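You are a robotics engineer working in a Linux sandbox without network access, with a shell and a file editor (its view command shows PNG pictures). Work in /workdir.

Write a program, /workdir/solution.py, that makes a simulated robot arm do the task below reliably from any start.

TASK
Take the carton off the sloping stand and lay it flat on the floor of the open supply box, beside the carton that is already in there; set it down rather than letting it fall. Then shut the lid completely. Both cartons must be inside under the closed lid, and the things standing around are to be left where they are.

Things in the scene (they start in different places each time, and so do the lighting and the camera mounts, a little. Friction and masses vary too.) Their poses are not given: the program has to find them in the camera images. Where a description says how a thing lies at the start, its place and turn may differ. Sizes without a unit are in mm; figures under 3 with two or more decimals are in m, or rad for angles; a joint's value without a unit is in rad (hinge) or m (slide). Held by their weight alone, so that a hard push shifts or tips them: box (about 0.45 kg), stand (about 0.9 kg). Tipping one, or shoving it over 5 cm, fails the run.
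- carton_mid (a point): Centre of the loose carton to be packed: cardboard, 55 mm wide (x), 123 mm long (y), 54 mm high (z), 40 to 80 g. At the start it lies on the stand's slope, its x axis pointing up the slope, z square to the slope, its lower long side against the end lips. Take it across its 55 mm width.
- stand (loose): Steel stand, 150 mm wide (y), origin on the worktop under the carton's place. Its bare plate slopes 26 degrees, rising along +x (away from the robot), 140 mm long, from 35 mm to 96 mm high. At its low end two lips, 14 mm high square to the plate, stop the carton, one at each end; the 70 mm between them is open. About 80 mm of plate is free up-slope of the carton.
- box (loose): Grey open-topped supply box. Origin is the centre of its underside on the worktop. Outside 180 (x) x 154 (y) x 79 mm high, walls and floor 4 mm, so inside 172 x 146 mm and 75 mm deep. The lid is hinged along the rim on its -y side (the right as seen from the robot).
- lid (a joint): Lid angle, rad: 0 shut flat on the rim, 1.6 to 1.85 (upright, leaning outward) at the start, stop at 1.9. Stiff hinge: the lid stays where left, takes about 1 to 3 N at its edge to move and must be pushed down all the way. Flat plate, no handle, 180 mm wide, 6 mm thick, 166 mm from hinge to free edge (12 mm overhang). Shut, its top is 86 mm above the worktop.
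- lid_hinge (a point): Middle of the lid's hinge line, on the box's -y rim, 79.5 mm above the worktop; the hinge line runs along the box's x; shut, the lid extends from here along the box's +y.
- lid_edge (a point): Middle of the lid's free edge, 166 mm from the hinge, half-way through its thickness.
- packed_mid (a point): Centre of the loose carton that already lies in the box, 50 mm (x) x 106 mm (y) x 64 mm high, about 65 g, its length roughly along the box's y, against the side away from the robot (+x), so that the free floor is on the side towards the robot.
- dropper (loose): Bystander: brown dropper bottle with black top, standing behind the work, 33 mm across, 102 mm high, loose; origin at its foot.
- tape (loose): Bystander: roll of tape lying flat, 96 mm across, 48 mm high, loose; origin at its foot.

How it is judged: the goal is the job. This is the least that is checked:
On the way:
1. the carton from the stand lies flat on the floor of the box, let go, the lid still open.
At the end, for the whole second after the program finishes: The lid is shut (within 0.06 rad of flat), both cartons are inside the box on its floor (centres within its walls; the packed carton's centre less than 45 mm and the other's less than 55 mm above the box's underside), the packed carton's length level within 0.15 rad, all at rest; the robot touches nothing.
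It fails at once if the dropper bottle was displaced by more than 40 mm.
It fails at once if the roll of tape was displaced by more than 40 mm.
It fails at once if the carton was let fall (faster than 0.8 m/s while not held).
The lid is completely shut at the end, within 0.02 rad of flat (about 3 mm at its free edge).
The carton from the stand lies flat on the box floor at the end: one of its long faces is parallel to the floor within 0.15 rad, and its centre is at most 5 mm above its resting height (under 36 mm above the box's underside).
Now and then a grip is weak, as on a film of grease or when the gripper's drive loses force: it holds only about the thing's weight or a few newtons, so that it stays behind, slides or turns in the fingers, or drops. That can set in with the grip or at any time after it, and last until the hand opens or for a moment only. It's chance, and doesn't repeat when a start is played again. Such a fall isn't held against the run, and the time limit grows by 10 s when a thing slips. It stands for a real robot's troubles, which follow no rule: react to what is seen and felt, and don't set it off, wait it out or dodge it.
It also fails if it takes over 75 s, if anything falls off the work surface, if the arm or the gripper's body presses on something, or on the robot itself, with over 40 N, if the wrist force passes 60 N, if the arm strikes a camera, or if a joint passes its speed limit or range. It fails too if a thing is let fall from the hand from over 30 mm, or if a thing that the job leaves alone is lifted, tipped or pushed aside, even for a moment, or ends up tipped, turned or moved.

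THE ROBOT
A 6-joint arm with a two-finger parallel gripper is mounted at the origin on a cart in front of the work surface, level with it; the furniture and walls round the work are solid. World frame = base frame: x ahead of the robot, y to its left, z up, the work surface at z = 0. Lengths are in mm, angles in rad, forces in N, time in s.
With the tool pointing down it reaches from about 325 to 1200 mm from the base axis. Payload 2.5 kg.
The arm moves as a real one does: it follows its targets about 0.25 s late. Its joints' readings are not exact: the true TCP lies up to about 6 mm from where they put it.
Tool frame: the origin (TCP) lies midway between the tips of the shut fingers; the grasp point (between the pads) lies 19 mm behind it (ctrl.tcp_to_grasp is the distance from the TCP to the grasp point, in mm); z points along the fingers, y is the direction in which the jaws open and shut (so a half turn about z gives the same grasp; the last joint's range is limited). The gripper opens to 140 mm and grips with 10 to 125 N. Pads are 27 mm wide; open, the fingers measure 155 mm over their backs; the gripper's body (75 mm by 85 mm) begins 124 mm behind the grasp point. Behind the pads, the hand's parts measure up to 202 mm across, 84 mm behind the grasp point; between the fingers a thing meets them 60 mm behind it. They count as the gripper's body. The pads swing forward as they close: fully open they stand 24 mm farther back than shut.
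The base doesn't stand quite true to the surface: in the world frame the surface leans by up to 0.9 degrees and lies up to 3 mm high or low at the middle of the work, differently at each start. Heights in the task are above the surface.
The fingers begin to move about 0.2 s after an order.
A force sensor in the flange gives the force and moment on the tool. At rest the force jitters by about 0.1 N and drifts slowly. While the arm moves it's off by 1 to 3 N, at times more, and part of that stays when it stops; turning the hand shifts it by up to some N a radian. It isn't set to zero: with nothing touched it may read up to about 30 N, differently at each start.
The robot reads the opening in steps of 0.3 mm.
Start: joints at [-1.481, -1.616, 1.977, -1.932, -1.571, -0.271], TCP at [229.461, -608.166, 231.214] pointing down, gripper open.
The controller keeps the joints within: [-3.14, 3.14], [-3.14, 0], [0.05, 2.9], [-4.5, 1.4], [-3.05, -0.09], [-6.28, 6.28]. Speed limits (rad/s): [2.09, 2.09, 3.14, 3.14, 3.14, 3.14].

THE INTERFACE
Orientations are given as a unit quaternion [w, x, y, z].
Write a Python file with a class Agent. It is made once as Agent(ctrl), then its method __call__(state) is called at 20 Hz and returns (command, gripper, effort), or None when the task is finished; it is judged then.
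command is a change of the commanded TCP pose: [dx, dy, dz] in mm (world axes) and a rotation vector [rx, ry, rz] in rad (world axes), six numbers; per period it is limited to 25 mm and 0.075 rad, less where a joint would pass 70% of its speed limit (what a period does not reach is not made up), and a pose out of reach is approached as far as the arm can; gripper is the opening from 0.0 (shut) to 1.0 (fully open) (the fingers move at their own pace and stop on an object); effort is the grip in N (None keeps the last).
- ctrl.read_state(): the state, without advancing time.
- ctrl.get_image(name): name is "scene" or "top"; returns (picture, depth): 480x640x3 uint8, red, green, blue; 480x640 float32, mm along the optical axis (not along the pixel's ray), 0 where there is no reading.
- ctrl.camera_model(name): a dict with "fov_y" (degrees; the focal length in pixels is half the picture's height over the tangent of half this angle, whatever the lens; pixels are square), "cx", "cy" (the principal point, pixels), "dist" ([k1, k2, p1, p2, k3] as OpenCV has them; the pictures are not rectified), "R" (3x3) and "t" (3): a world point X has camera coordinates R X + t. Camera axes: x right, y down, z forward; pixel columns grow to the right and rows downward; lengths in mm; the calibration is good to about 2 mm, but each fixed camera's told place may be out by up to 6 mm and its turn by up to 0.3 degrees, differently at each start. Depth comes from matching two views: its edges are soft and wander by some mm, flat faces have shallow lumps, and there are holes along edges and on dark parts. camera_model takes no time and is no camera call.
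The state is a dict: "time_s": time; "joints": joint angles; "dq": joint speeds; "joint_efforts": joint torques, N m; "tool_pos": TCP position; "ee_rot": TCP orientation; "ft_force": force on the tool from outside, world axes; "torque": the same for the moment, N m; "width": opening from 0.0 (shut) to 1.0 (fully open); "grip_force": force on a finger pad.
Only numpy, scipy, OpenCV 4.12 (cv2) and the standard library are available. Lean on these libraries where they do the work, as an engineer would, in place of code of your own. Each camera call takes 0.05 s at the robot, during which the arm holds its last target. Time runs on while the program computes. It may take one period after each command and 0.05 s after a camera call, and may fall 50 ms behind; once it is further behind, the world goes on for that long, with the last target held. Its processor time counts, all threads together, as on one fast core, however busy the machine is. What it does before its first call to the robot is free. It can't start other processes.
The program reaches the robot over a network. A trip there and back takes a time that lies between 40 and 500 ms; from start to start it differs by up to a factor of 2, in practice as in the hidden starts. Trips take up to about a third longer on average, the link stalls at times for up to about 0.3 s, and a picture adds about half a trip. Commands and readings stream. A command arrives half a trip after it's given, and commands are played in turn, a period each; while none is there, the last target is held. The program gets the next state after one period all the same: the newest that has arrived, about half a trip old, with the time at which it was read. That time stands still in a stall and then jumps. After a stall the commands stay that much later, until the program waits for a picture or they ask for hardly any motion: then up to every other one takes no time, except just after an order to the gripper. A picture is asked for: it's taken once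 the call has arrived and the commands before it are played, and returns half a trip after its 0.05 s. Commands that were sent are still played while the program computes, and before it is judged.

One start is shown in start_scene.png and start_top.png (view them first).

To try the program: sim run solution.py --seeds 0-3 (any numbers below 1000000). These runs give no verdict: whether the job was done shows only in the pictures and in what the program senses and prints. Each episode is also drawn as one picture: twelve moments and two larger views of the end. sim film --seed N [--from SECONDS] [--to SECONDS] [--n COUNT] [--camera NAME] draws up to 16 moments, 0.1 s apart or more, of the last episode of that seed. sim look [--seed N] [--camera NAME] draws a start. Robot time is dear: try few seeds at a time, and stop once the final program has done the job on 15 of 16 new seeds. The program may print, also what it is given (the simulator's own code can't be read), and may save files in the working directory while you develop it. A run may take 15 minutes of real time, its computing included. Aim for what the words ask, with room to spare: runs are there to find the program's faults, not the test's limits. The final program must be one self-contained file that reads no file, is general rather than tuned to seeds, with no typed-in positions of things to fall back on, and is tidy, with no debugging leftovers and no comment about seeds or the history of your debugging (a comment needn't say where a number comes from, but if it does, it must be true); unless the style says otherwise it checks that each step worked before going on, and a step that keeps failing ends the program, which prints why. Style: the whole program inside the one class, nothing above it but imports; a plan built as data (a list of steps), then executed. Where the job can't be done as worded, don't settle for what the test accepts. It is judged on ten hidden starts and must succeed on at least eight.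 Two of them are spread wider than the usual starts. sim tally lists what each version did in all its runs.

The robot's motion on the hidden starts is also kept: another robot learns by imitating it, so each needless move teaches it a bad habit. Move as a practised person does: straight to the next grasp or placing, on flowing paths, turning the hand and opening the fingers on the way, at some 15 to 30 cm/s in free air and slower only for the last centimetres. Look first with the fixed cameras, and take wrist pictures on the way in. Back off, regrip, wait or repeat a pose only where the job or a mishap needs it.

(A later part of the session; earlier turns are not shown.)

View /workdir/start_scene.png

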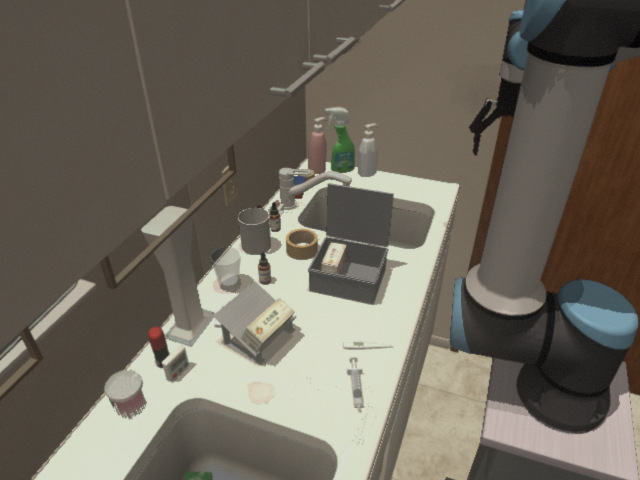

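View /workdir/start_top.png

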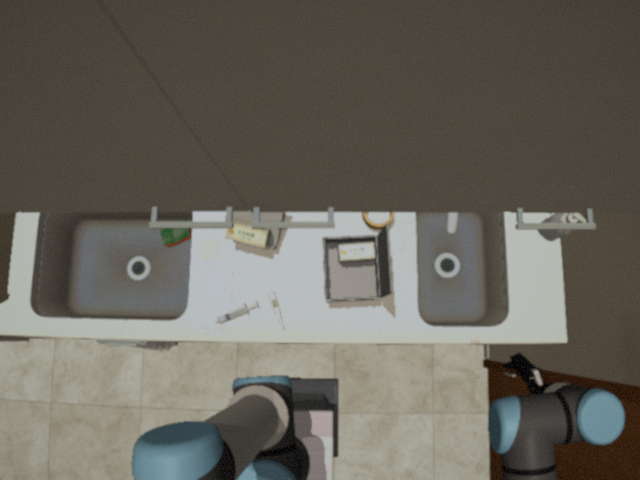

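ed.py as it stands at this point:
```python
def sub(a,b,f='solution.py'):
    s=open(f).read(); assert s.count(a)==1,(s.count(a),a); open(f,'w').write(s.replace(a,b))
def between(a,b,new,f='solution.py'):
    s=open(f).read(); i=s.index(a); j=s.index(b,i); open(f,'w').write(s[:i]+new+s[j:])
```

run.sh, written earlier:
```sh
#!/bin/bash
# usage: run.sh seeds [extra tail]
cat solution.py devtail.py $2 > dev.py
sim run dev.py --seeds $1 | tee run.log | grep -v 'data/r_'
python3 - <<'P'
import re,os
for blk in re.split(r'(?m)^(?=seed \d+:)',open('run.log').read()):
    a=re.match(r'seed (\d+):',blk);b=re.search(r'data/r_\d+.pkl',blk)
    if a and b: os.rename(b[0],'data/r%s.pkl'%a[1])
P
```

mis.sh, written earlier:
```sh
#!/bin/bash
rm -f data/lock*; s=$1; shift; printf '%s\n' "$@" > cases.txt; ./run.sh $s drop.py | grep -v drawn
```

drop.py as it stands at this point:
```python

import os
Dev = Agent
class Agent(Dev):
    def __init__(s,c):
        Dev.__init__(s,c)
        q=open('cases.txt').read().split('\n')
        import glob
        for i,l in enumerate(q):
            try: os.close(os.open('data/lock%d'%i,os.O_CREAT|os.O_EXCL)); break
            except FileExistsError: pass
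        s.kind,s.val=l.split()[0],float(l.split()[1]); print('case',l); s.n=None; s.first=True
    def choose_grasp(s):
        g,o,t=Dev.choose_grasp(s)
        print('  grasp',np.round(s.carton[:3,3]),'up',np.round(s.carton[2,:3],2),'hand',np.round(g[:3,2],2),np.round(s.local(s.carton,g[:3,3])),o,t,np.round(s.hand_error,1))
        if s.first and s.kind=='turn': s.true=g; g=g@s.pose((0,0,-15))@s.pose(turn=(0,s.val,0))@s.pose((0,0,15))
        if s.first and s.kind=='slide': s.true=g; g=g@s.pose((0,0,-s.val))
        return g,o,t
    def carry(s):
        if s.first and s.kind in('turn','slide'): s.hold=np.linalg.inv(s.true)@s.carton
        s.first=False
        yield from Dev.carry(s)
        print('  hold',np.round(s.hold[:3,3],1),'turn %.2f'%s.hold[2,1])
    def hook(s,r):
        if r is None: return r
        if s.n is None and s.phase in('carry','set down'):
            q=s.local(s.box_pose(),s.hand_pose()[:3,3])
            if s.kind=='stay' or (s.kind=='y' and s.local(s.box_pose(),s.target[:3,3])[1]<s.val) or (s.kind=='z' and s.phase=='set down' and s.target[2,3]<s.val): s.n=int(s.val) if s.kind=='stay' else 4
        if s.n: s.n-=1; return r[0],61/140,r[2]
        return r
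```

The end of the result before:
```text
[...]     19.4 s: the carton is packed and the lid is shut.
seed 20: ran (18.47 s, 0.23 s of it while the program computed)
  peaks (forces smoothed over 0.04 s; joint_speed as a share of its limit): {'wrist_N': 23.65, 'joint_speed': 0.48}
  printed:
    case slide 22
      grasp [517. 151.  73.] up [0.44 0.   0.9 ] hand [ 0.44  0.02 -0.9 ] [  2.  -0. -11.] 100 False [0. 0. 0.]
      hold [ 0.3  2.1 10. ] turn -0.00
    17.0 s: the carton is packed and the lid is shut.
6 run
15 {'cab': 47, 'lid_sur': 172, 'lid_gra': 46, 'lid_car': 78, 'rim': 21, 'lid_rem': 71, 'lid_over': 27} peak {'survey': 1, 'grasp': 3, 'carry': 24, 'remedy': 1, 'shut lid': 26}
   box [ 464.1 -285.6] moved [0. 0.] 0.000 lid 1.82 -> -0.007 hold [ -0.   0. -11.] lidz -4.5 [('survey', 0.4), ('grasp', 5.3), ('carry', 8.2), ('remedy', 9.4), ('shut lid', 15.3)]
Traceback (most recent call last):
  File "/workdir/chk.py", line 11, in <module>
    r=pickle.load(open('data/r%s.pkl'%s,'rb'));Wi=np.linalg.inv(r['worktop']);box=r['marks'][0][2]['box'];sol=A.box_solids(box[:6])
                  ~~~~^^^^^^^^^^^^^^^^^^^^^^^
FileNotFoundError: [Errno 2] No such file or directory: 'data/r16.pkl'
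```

```bash
cd /workdir; python3 chk.py 17 19 20; python3 - <<'E'
from ed import *
sub("    def hook(s,r):","""    def holding(s):
        if s.n is not None and s.first_loss and s.width()>57.5: s.first_loss=False; s.lost=True
        if s.lost and s.phase in('set down','remedy'): return False
        s.lost=False
        return Dev.holding(s)
    first_loss=True; lost=False
    def hook(s,r):""",'drop.py')
sub("if s.kind=='stay' else 4","if s.kind=='stay' else 2",'drop.py')
E
./mis.sh 21-24 "z 100" "z 80" "z 60" "z 45"
```

```text
17 {'cab': 36, 'lid_sur': 246, 'lid_gra': 33, 'lid_car': 49, 'rim': 30, 'lid_set': 43, 'lid_over': 27} peak {'survey': 0, 'grasp': 3, 'carry': 17, 'set down': 20, 'shut lid': 27}
   box [ 456.9 -225.9] moved [0. 0.] 0.000 lid 1.61 -> 0.007 hold [ 1.3 -5.4 -9.5] lidz -2.7 [('survey', 0.5), ('grasp', 4.7), ('carry', 7.2), ('set down', 10.9), ('shut lid', 17.4)]
   placed [-27.9   4.5  32.8] tilt 0.09 0.02 floor tcp 21.4 pred 21.5
19 {'cab': 38, 'lid_sur': 255, 'lid_gra': 63, 'lid_car': 74, 'rim': 11, 'lid_set': 22, 'lid_over': 22} peak {'survey': 1, 'grasp': 3, 'carry': 24, 'set down': 27, 'shut lid': 19}
   box [ 543.5 -232.2] moved [0. 0.] 0.000 lid 1.75 -> -0.002 hold [  2.2  -8.7 -13.8] lidz -3.6 [('survey', 0.4), ('grasp', 5.0), ('carry', 8.0), ('set down', 13.2), ('shut lid', 19.4)]
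   placed [-32.9   1.9  31.9] tilt -0.03 0.06 floor tcp 19.7 pred 17.2
20 {'cab': 44, 'lid_sur': 203, 'lid_gra': 80, 'lid_car': 77, 'rim': 3, 'lid_set': 58, 'lid_over': 27} peak {'survey': 1, 'grasp': 3, 'carry': 14, 'set down': 24, 'shut lid': 25}
   box [ 485.1 -256.3] moved [0. 0.] 0.000 lid 1.80 -> 0.005 hold [ 0.3  2.1 10. ] lidz -6.3 [('survey', 0.4), ('grasp', 4.9), ('carry', 7.6), ('set down', 10.2), ('shut lid', 17.0)]
   placed [-25.5  -2.1  31.6] tilt 0.07 0.03 floor tcp 42.4 pred 41.0
seed 21: ran (17.43 s, 0.4 s of it while the program computed)
  peaks (forces smoothed over 0.04 s; joint_speed as a share of its limit): {'wrist_N': 17.92, 'joint_speed': 0.43}
  printed:
    case z 80
      grasp [549. 175.  74.] up [0.44 0.   0.9 ] hand [ 0.43 -0.1  -0.9 ] [  2.   0. -11.] 100 False [0. 0. 0.]
      hold [ -1.1  -5.8 -15. ] turn 0.00
    8.4 s, step 'set down': the carton slipped out of the fingers
    15.9 s: the carton is packed and the lid is shut.
seed 22: ran (18.04 s, 0.22 s of it while the program computed)
  peaks (forces smoothed over 0.04 s; joint_speed as a share of its limit): {'wrist_N': 34.31, 'joint_speed': 0.33}
  printed:
    case z 45
      grasp [603.  75.  72.] up [0.44 0.   0.9 ] hand [ 0.44  0.04 -0.9 ] [  2.   0. -11.] 100 False [0. 0. 0.]
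      hold [-0.1 -1.  -9. ] turn 0.00
    16.5 s: the carton is packed and the lid is shut.
seed 23: ran (16.78 s, 0.3 s of it while the program computed)
  peaks (forces smoothed over 0.04 s; joint_speed as a share of its limit): {'wrist_N': 20.74, 'joint_speed': 0.33}
  printed:
    case z 100
      grasp [678. 178.  76.] up [0.44 0.   0.9 ] hand [ 0.44 -0.   -0.9 ] [  2.   0. -11.] 100 False [0. 0. 0.]
      hold [  0.2  -3.5 -11.8] turn -0.00
    8.4 s, step 'set down': the carton slipped out of the fingers
    15.3 s: the carton is packed and the lid is shut.
seed 24: stopped at 8.54 s: the force at the wrist passed 60 N (8.54 s, 0.22 s of it while the program computed)
  peaks (forces smoothed over 0.04 s; joint_speed as a share of its limit): {'wrist_N': 63.46, 'joint_speed': 0.37}
  printed:
    case z 60
      grasp [571. 182.  71.] up [0.44 0.   0.9 ] hand [ 0.43  0.09 -0.9 ] [  2.   0. -11.] 100 False [0. 0. 0.]
      hold [  1.8  -0.4 -13.5] turn 0.00
4 run
```

```bash
cd /workdir; sed -n 1,420p solution.py
```

```bash
cd /workdir; cat > fake.py <<'E'

Dev = Agent
class Agent(Dev):
    weak=True; hits=None
    def __call__(s,st):
        st=dict(st)
        if s.hits is None: s.hits={'c':2,'d':2,'l1':2,'l2':2}
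        if s.weak and s.opening==0: st['grip_force']*=.1; s.closed=True
        if s.weak and s.opening>0 and getattr(s,'closed',0): s.weak=False; print('  reopened at %.1f'%st['time_s'])
        if hasattr(s,'box') and s.phase!='survey':
            q=s.local(s.box_pose(),s.hand_pose()[:3,3]);d=(s.target-s.hand_pose())[:3,3];d=d/max(1,np.linalg.norm(d));fw=d@s.box_pose()[:3,1]
            k={'c':s.phase=='carry' and q[1]<180,'d':s.phase=='set down' and q[2]<95,'l1':s.phase=='shut lid' and fw>.7 and q[1]>-70 and q[2]>190,'l2':s.phase=='shut lid' and fw>0 and q[1]>10 and q[2]<150 and d[2]<-.5}
            for n,v in k.items():
                if v and s.hits[n]: s.hits[n]=0; st['ft_force']=st['ft_force']-16*d
        return Dev.__call__(s,st)
E
./run.sh 25-26 fake.py; python3 chk.py 25 26; sed -i 's/s.kind==.stay. else 2/s.kind=="stay" else 4/' drop.py
```

```text
import itertools

import cv2
import numpy as np
from scipy.interpolate import BSpline
from scipy.optimize import least_squares
from scipy.spatial import cKDTree
from scipy.spatial.transform import Rotation


class Agent:
    """Moves the carton from the sloping stand into the supply box and shuts the lid.

    Lengths are in mm and poses are 4x4 matrices in the worktop frame: the robot's
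    frame, levelled so that the worktop is z = 0. A solid is a (pose, size) cuboid.
    Steps are generators that yield one command a period and raise Fault on failure.
    """

    class Fault(Exception):
        """A step did not work; the message says why."""

    # The things.
    CARTON = np.array([55.0, 123.0, 54.0])
    PACKED = np.array([50.0, 106.0, 64.0])
    SLOPE = np.radians(26)
    RIM, FLOOR, INNER_X = 79.0, 4.0, 86.0
    HINGE = np.array([0.0, -77.0, 79.5])
    LID_LENGTH, LID_BACK = 166.0, 6.5

    # The robot.
    PERIOD = 0.05
    STROKE = 140.0
    HALF_PAD = 13.5
    WRIST = 360.0           # from the TCP back to the middle of the wrist
    WRIST_ROOM = 95.0       # the wrist's housing plus a margin
    FIRM = 7.0              # the least pad force of a sound grip
    GRIP = 12.0             # light, so that the carton slides before a contact gets hard

    # The motion.
    FAST, SLOW, CREEP = 290.0, 140.0, 8.0
    ACCELERATION = 800.0
    LEVER = 250.0           # a turn of 1 rad counts as a path of this length
    BUMP = 12.0             # a force against the motion that stops a free move
    LEAD = 2.7              # how far the target may run ahead of the arm when feeling for contact
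    TRIES = 4

    def __init__(self, ctrl):
        self.ctrl = ctrl
        self.cameras = {name: self.make_camera(name) for name in ("scene", "top")}
        self.worktop = np.eye(4)
        self.hand_error = np.zeros(3)
        self.opening = self.STROKE
        self.state = ctrl.read_state()
        self.target = self.hand_pose()
        self.unloaded = self.force()
        # Each step: its name, its action, and the remedy that names the step to go on with.
        self.plan = [
            ("survey", self.survey, None),
            ("grasp", self.grasp, self.recover_carton),
            ("carry", self.carry, self.recover_carton),
            ("set down", self.set_down, self.recover_carton),
            ("shut lid", self.shut_lid, self.recover_lid),
        ]
        self.commands = self.execute()

    def __call__(self, state):
        self.state = state
        return next(self.commands, None)

    def execute(self):
        names = [name for name, _, _ in self.plan]
        failures = dict.fromkeys(names, 0)
        index, failed = 0, False
        while index < len(self.plan):
            name, action, remedy = self.plan[index]
            try:
                if failed and remedy:
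                    index = names.index((yield from remedy()))
                else:
                    yield from action()
                    index += 1
                failed = False
            except self.Fault as fault:
                failed = True
                failures[name] += 1
                print(f"{self.state['time_s']:.1f} s, step '{name}': {fault}")
                if failures[name] >= self.TRIES:
                    print(f"Giving up: step '{name}' failed {self.TRIES} times.")
                    return
        print(f"{self.state['time_s']:.1f} s: the carton is packed and the lid is shut.")

    # ------------------------------------------------------------------ steps

    def survey(self):
        """Find the worktop, the box, the stand with its carton, and the overhead cabinet."""
        yield self.command(self.target)
        depths = self.look(*self.cameras)
        self.level_cameras(depths)
        grid = self.point_grid("scene", depths["scene"])
        smooth = cv2.blur(grid, (5, 5))
        normals = np.cross(cv2.Sobel(smooth, -1, 0, 1), cv2.Sobel(smooth, -1, 1, 0))
        normals /= np.linalg.norm(normals, axis=2, keepdims=True) + 1e-9
        self.find_box(depths, grid, normals)
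        self.find_stand(depths, grid, normals)
        self.find_cabinet(depths["scene"])
        views = [self.view(name, depth, sharp=True) for name, depth in depths.items()]
        points = np.vstack([points for points, _ in views])
        self.scenery = points[self.distance(points, [(self.carton, self.CARTON)]) > 10]
        self.scenery_tree = cKDTree(self.scenery, balanced_tree=False)

    def grasp(self):
        """Reach for the carton and take it across its width."""
        goal, opening, tight = self.choose_grasp()
        self.hold = np.linalg.inv(goal) @ self.carton
        self.hold[1, 3] = 0.0
        goal = self.pose(-self.hand_error) @ goal
        distance = np.linalg.norm((goal - self.target)[:3, 3])
        self.opening = opening
        if distance < 250:
            yield from self.set_fingers(opening)
        back = min(np.clip(distance, 80, 120), (self.ceiling(goal) - goal[2, 3]) / -goal[2, 2])
        above = goal @ self.pose((0, 0, -back))
        near = goal @ self.pose((0, 0, -(0.7 if tight else 0.35) * back))
        speed = 0.4 * self.SLOW if tight else self.SLOW
        route = [(pose, self.FAST) for pose in self.over_lid(self.target, above)]
        yield from self.move(route + [(above, self.FAST), (near, speed), (goal, 0.7 * speed)])
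        for _ in range(2):
            yield from self.set_fingers(0.0)
            width, force = self.width(), self.state["grip_force"]
            if abs(width - self.CARTON[0]) < 5 and force > self.FIRM:
                return
            yield from self.set_fingers(opening)
            if abs(width - self.CARTON[0]) >= 5:
                break
        raise self.Fault(f"no firm hold: the fingers closed to {width:.0f} mm with {force:.0f} N")

    def carry(self):
        """Bring the carton over the free floor of the box and see how it sits in the hand."""
        start, hover = self.target, self.hover_pose()
        arch = min(np.linalg.norm((hover - start)[:2, 3]) / 5, 35)
        height = min(hover[2, 3] + arch, self.ceiling(hover))
        rise = max(height - start[2, 3], 0)
        # The carton goes straight up until it is clear of whatever it lay against.
        straight = np.clip(self.RIM - self.underside(start @ self.hold), 0, rise)
        route = [(self.raised(start, np.clip(2 * straight - rise, 0.1 * rise, 0.9 * rise)), self.SLOW),
                 (self.raised(start, rise), self.FAST),
                 (self.raised(hover, height - hover[2, 3]), self.FAST), (hover, self.FAST)]
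        yield from self.move(route, carrying=True)
        yield from self.settle(8, carrying=True)
        self.see_hold()

    def set_down(self):
        """Lower the carton until the floor bears it, let go, and see that it lies flat."""
        place, hover = self.place_pose(), self.hover_pose()
        hang = self.FLOOR - self.underside(place @ self.hold)
        # The larger the correction of the aim, the higher above the rim it is finished.
        blend = np.clip(40 - 2 * np.linalg.norm((hover - self.target)[:2, 3]), 2, 40)
        route = [(self.raised(hover, -blend / 5), self.SLOW), (self.raised(hover, -blend), self.SLOW),
                 (self.raised(place, hang + 5), 0.7 * self.SLOW)]
        yield from self.move(route, limit=7.0, carrying=True)
        # A carton that hangs askew is pressed harder, so that it turns flat between the pads.
        yield from self.press(hang + 11, 2.5 if hang < 4 else 10.0)
        yield from self.set_fingers(self.CARTON[0] + 11)
        views = self.without_hand(self.look("scene"))
        self.see_carton(views, [self.hand_pose() @ self.hold], around=self.target[:3, 3])
        if not self.carton_is_packed():
            raise self.Fault("the carton does not lie flat on the floor of the box")

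    def shut_lid(self):
        """Reach behind the lid, sweep it down with the shut fingers and press it home."""
        box, angle = self.box_pose(), self.box[3]
        upright = self.pointing_down(box)
        # At the lid's height the wrist would meet the cabinet, so the hand leans back as far as needed.
        farthest = max((box @ (0, y, 0, 1))[0] for y in (-170, 0))
        lean = np.arcsin(np.clip((farthest + self.WRIST_ROOM - self.cabinet_front) / self.WRIST, 0, 0.7))

        def hand(y, z, share=1.0, x=0.0):
            return box @ self.pose((x, y, z), (0, -share * lean, 0)) @ upright

        def lid_back(tilt, radius):
            return (self.pose(self.HINGE, (tilt, 0, 0)) @ (0, radius, self.LID_BACK, 1))[1:3]

        def pushing(tilt):
            # The fingertip slides a little towards the hinge, so its friction holds the box down.
            y, z = lid_back(tilt, 134 + 7 * tilt)
            y = min(y, lid_back(tilt, self.LID_LENGTH)[0])
            return hand(y - self.HALF_PAD, z + 7.5 * np.sin(lean))

        x, y, z = self.local(box, self.target[:3, 3])
        edge_y, edge_z = lid_back(angle, self.LID_LENGTH)
        route = []
        if z < self.RIM:
            route += [(self.raised(self.target, self.RIM - 10 - z), 1.3 * self.SLOW),
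                      (self.raised(self.target, self.RIM + 25 - z), self.FAST)]
        if angle > 0.9 and y > edge_y:
            behind = edge_y - self.HALF_PAD - 24
            route += [(hand(y - 10, max(z, self.RIM + 100), 0.8, x / 2), self.FAST, 0.0),
                      (hand(edge_y + 50, edge_z + 40), self.FAST),
                      (hand(behind, edge_z + 40), self.FAST),
                      (hand(behind, edge_z - 18), self.SLOW)]
        else:
            route += [(self.moved(pushing(angle), np.r_[-25 * np.sin(angle) * box[:3, 1] + (0, 0, 35), 0, 0, 0]),
                       self.SLOW, 0.0)]
        route += [(pushing(tilt), np.interp(tilt, (0.1, 0.5, 1.2, 1.7), (130, 220, 220, 130)))
                  for tilt in np.linspace(max(angle, 0.1), 0.1, 12)]
        shut = pushing(0.0)
        yield from self.move(route + [(self.raised(shut, 4.5), 0.7 * self.SLOW)])
        seated = yield from self.press(20, 6.0)
        gap = self.hand_pose()[2, 3] - shut[2, 3]
        yield from self.move([(self.raised(self.target, 60), 0.7 * self.FAST)])
        yield from self.settle(15)
        self.see_box(self.without_hand(self.look("scene")), lid_angles=(0.0, 0.15, 0.3))
        if not seated or gap > 12 or self.box[3] > 0.02:
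            raise self.Fault(f"the lid is not seated: it is seen at {self.box[3]:.2f} rad")

    # --------------------------------------------------------------- remedies

    def recover_carton(self):
        """Carry on with a carton that is still held; otherwise back off and find it."""
        if self.holding():
            yield from self.settle(2)
            return "carry"
        back = (self.RIM + 65 - self.target[2, 3]) / -self.target[2, 2]
        if back > 10:
            yield from self.move([(self.target @ self.pose((0, 0, -back)), 1.5 * self.SLOW)], limit=np.inf)
        yield from self.settle(3)
        depths = self.look(*self.cameras)
        self.see_hand(depths["scene"])
        views = self.without_hand(depths)
        self.see_box(views, lid_angles=(self.box[3],))
        self.see_carton(views)
        return "shut lid" if self.carton_is_packed() else "grasp"

    def recover_lid(self):
        """Back off and see where the box and its lid are now."""
        rise = np.clip(self.RIM + self.LID_LENGTH + 20 - self.target[2, 3], 0, 50)
        yield from self.move([(self.raised(self.target, rise), self.FAST)], limit=np.inf)
        yield from self.settle(2)
        self.see_box(self.without_hand(self.look(*self.cameras)), lid_angles=np.arange(0, 1.9, 0.15))
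        return "shut lid"

    # --------------------------------------------------------------- planning

    def choose_grasp(self):
        """The grasp nearest to a square, central one that has room: (pose, opening, is it tight)."""
        solids = self.box_solids(self.box) + [self.plate]
        obstacles = np.vstack([self.scenery] + [self.lattice(solid) for solid in solids])
        obstacles = obstacles[np.linalg.norm(obstacles - self.carton[:3, 3], axis=1) < 280]
        options = []
        for quarter, pitch in itertools.product(range(4), np.linspace(-0.9, 0.9, 7)):
            face = self.carton @ self.pose(turn=(0, quarter * np.pi / 2, 0))
            up = (face @ self.pose(turn=(pitch, 0, 0)))[:3, 2]
            if up[2] < 0.7 or up[0] > 0.35:
                continue
            for shift, depth, opening in itertools.product((0, -20, 20), (11, 0), (100, 88, 76)):
                cost = abs(shift) / 16 + 6 * abs(pitch) + (11 - depth) / 8 + (100 - opening) / 8 + 5 * (1 - up[2])
                options.append((cost, face @ self.pose((0, shift, 0), (pitch, 0, 0)), depth, opening))
        ample, best_score, best = 8.0, -np.inf, None
        for cost, frame, depth, opening in sorted(options, key=lambda option: option[0]):
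            if ample - cost < best_score:
                break
            # Aiming a little up the slope lets the lower finger meet the carton first.
            goal = frame @ self.pose((4 * frame[2, 0], 0, -depth)) @ self.pointing_down(frame)
            hand = self.hand_solids(goal, opening)
            room = min(self.distance(obstacles, hand).min(), ample,
                       min(self.corners(finger)[:, 2].min() for finger in hand[:2]))
            if room > -3 and room - cost > best_score:
                best_score, best = room - cost, (goal, opening, room < ample or opening < 100)
        if best is None:
            raise self.Fault("there is no room for the fingers beside the carton")
        return best

    def place_pose(self):
        """The hand pose that puts the held carton in the middle of the box's free floor."""
        box = self.box_pose()
        packed_side = self.box[4] - self.PACKED[0] / 2 - 1
        spot = box @ self.pose(((packed_side - self.INNER_X) / 2, 0, self.FLOOR + self.CARTON[2] / 2))
        down = self.pointing_down(box)
        # The hand leans to level a carton that has turned, but hardly towards the lid.
        length = down[:3, :3] @ self.hold[:3, 1]
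        tilt = np.arctan(length[2] / length[1])
        pitch = np.clip(-tilt, -0.45, self.box[3] - 1.55)
        return spot @ self.pose(turn=(pitch, 0, 0)) @ down @ self.pose(-self.hold[:3, 3])

    def hover_pose(self):
        """The placing pose, raised until the carton clears the rim."""
        place = self.place_pose()
        return self.raised(place, self.RIM + 16 - self.underside(place @ self.hold))

    def over_lid(self, start, goal):
        """Route poses that lift the hand over the open lid, if that stands in the way."""
        box = self.box_pose()
        _, edge_y, edge_z, _ = self.pose(self.HINGE, (self.box[3], 0, 0)) @ (0, self.LID_LENGTH, 0, 1)
        a, b = self.local(box, start[:3, 3]), self.local(box, goal[:3, 3])
        if (a[1] - edge_y) * (b[1] - edge_y) > 0:
            return []
        crossing, margin = (edge_y - a[1]) / (b[1] - a[1]), 100 / abs(b[1] - a[1])
        shares = np.clip((crossing - margin, crossing + margin), 0.05, 0.95)
        if min(abs(a[0] + share * (b[0] - a[0])) for share in shares) > 190:
            return []
        turn = Rotation.from_matrix(goal[:3, :3] @ start[:3, :3].T).as_rotvec()
        poses = [self.moved(start, share * np.r_[(goal - start)[:3, 3], turn]) for share in shares]
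        return [self.raised(pose, edge_z + 40 - pose[2, 3]) for pose in poses]

    def pointing_down(self, frame):
        """The turn from a frame to a hand pointing down its z with the jaws along its x.

        Of the two such turns, this is the one nearer to the hand's present one.
        """
        side = np.copysign(1.0, frame[:3, 0] @ self.target[:3, 1])
        return np.array([[0, side, 0, 0], [side, 0, 0, 0], [0, 0, -1, 0], [0, 0, 0, 1]])

    def ceiling(self, hand):
        """The TCP height up to which the wrist stays below the cabinet."""
        return self.cabinet_bottom - self.WRIST_ROOM + self.WRIST * hand[2, 2]

    def underside(self, carton):
        return self.corners((carton, self.CARTON))[:, 2].min()

    def carton_is_packed(self):
        x, y, z = self.local(self.box_pose(), self.carton[:3, 3])
        flat = abs(self.carton[2, 1]) < 0.2 and abs(self.carton[2, [0, 2]]).min() < 0.25
        return flat and abs(x) < 65 and abs(y) < 55 and z < self.FLOOR + self.CARTON[2] / 2 + 7

    # ----------------------------------------------------------------- motion

    def command(self, target):
        """The command that takes the commanded pose to the target."""
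        turn = Rotation.from_matrix(target[:3, :3] @ self.target[:3, :3].T).as_rotvec()
        change = np.array([(target - self.target)[:3, 3], turn]) @ self.worktop[:3, :3].T
        self.target = target
        return change.ravel(), self.opening / self.STROKE, self.GRIP

    def move(self, route, limit=BUMP, carrying=False):
        """Follow a spline drawn by (pose, speed[, opening]) points; stop on a bump or a loss."""
        start = self.target
        for change, progress in self.trajectory(route):
            for point in route[:int(progress + 0.5)]:
                self.opening = point[2] if len(point) > 2 else self.opening
            yield from self.watch(limit, carrying)
            yield self.command(self.moved(start, change))

    def watch(self, limit, carrying):
        """Stop if something resists the hand or the carton is gone; track the force sensor's drift."""
        load = self.force() - self.unloaded
        ahead = (self.target - self.hand_pose())[:3, 3]
        resistance = -load @ ahead / max(np.linalg.norm(ahead), 5)
        if resistance > limit:
            yield from self.stop()
            raise self.Fault(f"the hand met something ({resistance:.0f} N)")
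        if carrying and not self.holding():
            if ahead[2] < -5:
                yield from self.stop()
            raise self.Fault("the carton slipped out of the fingers")
        if np.linalg.norm(load) < 5:
            self.unloaded += 0.1 * load

    def trajectory(self, route):
        """For each period, the change from the present target and the progress in route points."""
        back = self.target[:3, :3].T
        points = [np.r_[np.zeros(6), route[0][1], 0]]
        for number, (pose, speed, *_) in enumerate(route, 1):
            turn = Rotation.from_matrix(pose[:3, :3] @ back).as_rotvec()
            points.append(np.r_[(pose - self.target)[:3, 3], self.LEVER * turn, speed, number])
        degree = min(2, len(route))
        knots = np.r_[[0] * degree, np.linspace(0, 1, len(points) - degree + 1), [1] * degree]
        curve = BSpline(knots, points, degree)(np.linspace(0, 1, 40 * len(points)))
        steps = np.diff(curve[:, :6], axis=0)
        lengths = np.linalg.norm(steps, axis=1) + 1e-6
        along = np.r_[0, np.cumsum(lengths)]
        bend = np.linalg.norm(np.diff(steps / lengths[:, None], axis=0), axis=1) / lengths[1:]
        squared = np.r_[0, np.minimum(curve[1:-1, 6] ** 2, 1.5 * self.ACCELERATION / (bend + 1e-9)), 0]
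        ramp = 2 * self.ACCELERATION * along
        squared = np.minimum(np.minimum.accumulate(squared - ramp) + ramp,
                             np.minimum.accumulate((squared + ramp)[::-1])[::-1] - ramp)
        speeds = np.sqrt(np.maximum(squared, 1e-4))
        times = np.r_[0, np.cumsum(2 * lengths / (speeds[1:] + speeds[:-1]))]
        ticks = np.linspace(0, times[-1], int(times[-1] / self.PERIOD) + 2)[1:]
        samples = np.column_stack([np.interp(ticks, times, column) for column in curve.T])
        return [(np.r_[row[:3], row[3:6] / self.LEVER], row[7]) for row in samples]

    def press(self, reach, force):
        """Creep down by at most `reach` until the force is felt; returns whether it was."""
        bottom = self.target[2, 3] - reach
        for _ in range(int(3 * reach / self.CREEP / self.PERIOD) + 20):
            height = self.hand_pose()[2, 3]
            if (self.force() - self.unloaded)[2] > force:
                yield from self.stop()
                return True
            if height < bottom + 1:
                break
            lowest = max(bottom, height - self.LEAD)
            step = np.clip(self.target[2, 3] - lowest, 0, self.CREEP * self.PERIOD)
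            yield self.command(self.raised(self.target, -step))
        return False

    def stop(self):
        """Take the target back to where the arm was last read."""
        start, here = self.target, self.hand_pose()
        turn = Rotation.from_matrix(here[:3, :3] @ start[:3, :3].T).as_rotvec()
        change = np.r_[(here - start)[:3, 3], turn]
        count = int(np.linalg.norm(np.r_[change[:3], self.LEVER * turn]) / 18) + 1
        for done in range(1, count + 1):
            yield self.command(self.moved(start, change * done / count))

    def settle(self, tolerance, carrying=False):
        """Wait for the lagging arm to come this near to its target."""
        for _ in range(30):
            if carrying:
                yield from self.watch(self.BUMP, carrying)
            if np.linalg.norm((self.hand_pose() - self.target)[:3, 3]) < tolerance:
                return
            yield self.command(self.target)
        self.target = self.hand_pose()

    def set_fingers(self, opening):
        """Order an opening and wait until the fingers reach it, grip firmly or come to a stop."""
        self.opening = opening
        widths = [self.width()]
        for _ in range(30):
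```

```text
seed 25: ran (26.37 s, 0.33 s of it while the program computed)
  peaks (forces smoothed over 0.04 s; joint_speed as a share of its limit): {'wrist_N': 28.64, 'joint_speed': 0.32}
  printed:
      reopened at 4.9
    7.1 s, step 'carry': the hand met something (16 N)
    10.0 s, step 'set down': the hand met something (16 N)
    17.0 s, step 'shut lid': the hand met something (16 N)
    19.8 s, step 'shut lid': the hand met something (16 N)
    24.9 s: the carton is packed and the lid is shut.
seed 26: ran (29.09 s, 0.33 s of it while the program computed)
  peaks (forces smoothed over 0.04 s; joint_speed as a share of its limit): {'wrist_N': 27.9, 'joint_speed': 0.29}
  printed:
      reopened at 5.2
    7.8 s, step 'carry': the hand met something (15 N)
    10.9 s, step 'set down': the hand met something (16 N)
    18.5 s, step 'shut lid': the hand met something (18 N)
    21.6 s, step 'shut lid': the hand met something (16 N)
    27.5 s: the carton is packed and the lid is shut.
seed 25 drawn, picture: /workdir/pics/film_46_25.png
seed 26 drawn, picture: /workdir/pics/film_46_26.png
2 run
25 {'cab': 54, 'lid_sur': 247, 'lid_gra': 85, 'lid_car': 55, 'rim': 9, 'lid_rem': 39, 'lid_set': 47, 'lid_over': 23} peak {'survey': 1, 'grasp': 29, 'carry': 23, 'remedy': 4, 'set down': 22, 'shut lid': 19}
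   box [ 569.8 -276.9] moved [0. 0.] 0.000 lid 1.73 -> -0.008 hold [-1.2  5.4 -9.9] lidz -4.0 [('survey', 0.4), ('grasp', 5.8), ('carry', 7.1), ('remedy', 7.7), ('carry', 9.3), ('set down', 10.0), ('remedy', 10.5), ('carry', 11.2), ('set down', 13.9), ('shut lid', 17.0), ('remedy', 18.2), ('shut lid', 19.8), ('remedy', 21.1), ('shut lid', 24.9)]
   placed [-32.1   4.3 125.4] tilt 0.00 -0.01 floor tcp 84.6 pred 18.1
   placed [-24.1   0.5  33.4] tilt 0.04 0.04 floor tcp 22.1 pred 21.1
26 {'cab': 49, 'lid_sur': 288, 'lid_gra': 52, 'lid_car': 50, 'rim': 10, 'lid_rem': 25, 'lid_set': 47, 'lid_over': 27} peak {'survey': 0, 'grasp': 20, 'carry': 16, 'remedy': 4, 'set down': 32, 'shut lid': 24}
   box [ 535.2 -216.5] moved [0. 0.] 0.000 lid 1.66 -> -0.007 hold [ 4.4  0.6 -8.6] lidz -5.8 [('survey', 0.5), ('grasp', 6.3), ('carry', 7.8), ('remedy', 8.5), ('carry', 10.1), ('set down', 10.9), ('remedy', 11.5), ('carry', 12.3), ('set down', 15.5), ('shut lid', 18.5), ('remedy', 20.0), ('shut lid', 21.6), ('remedy', 23.0), ('shut lid', 27.5)]
   placed [-31.9  -1.5 122.4] tilt 0.00 0.02 floor tcp 88.5 pred 20.4
   placed [-27.1   4.   32.8] tilt -0.01 0.06 floor tcp 21.2 pred 22.4
```

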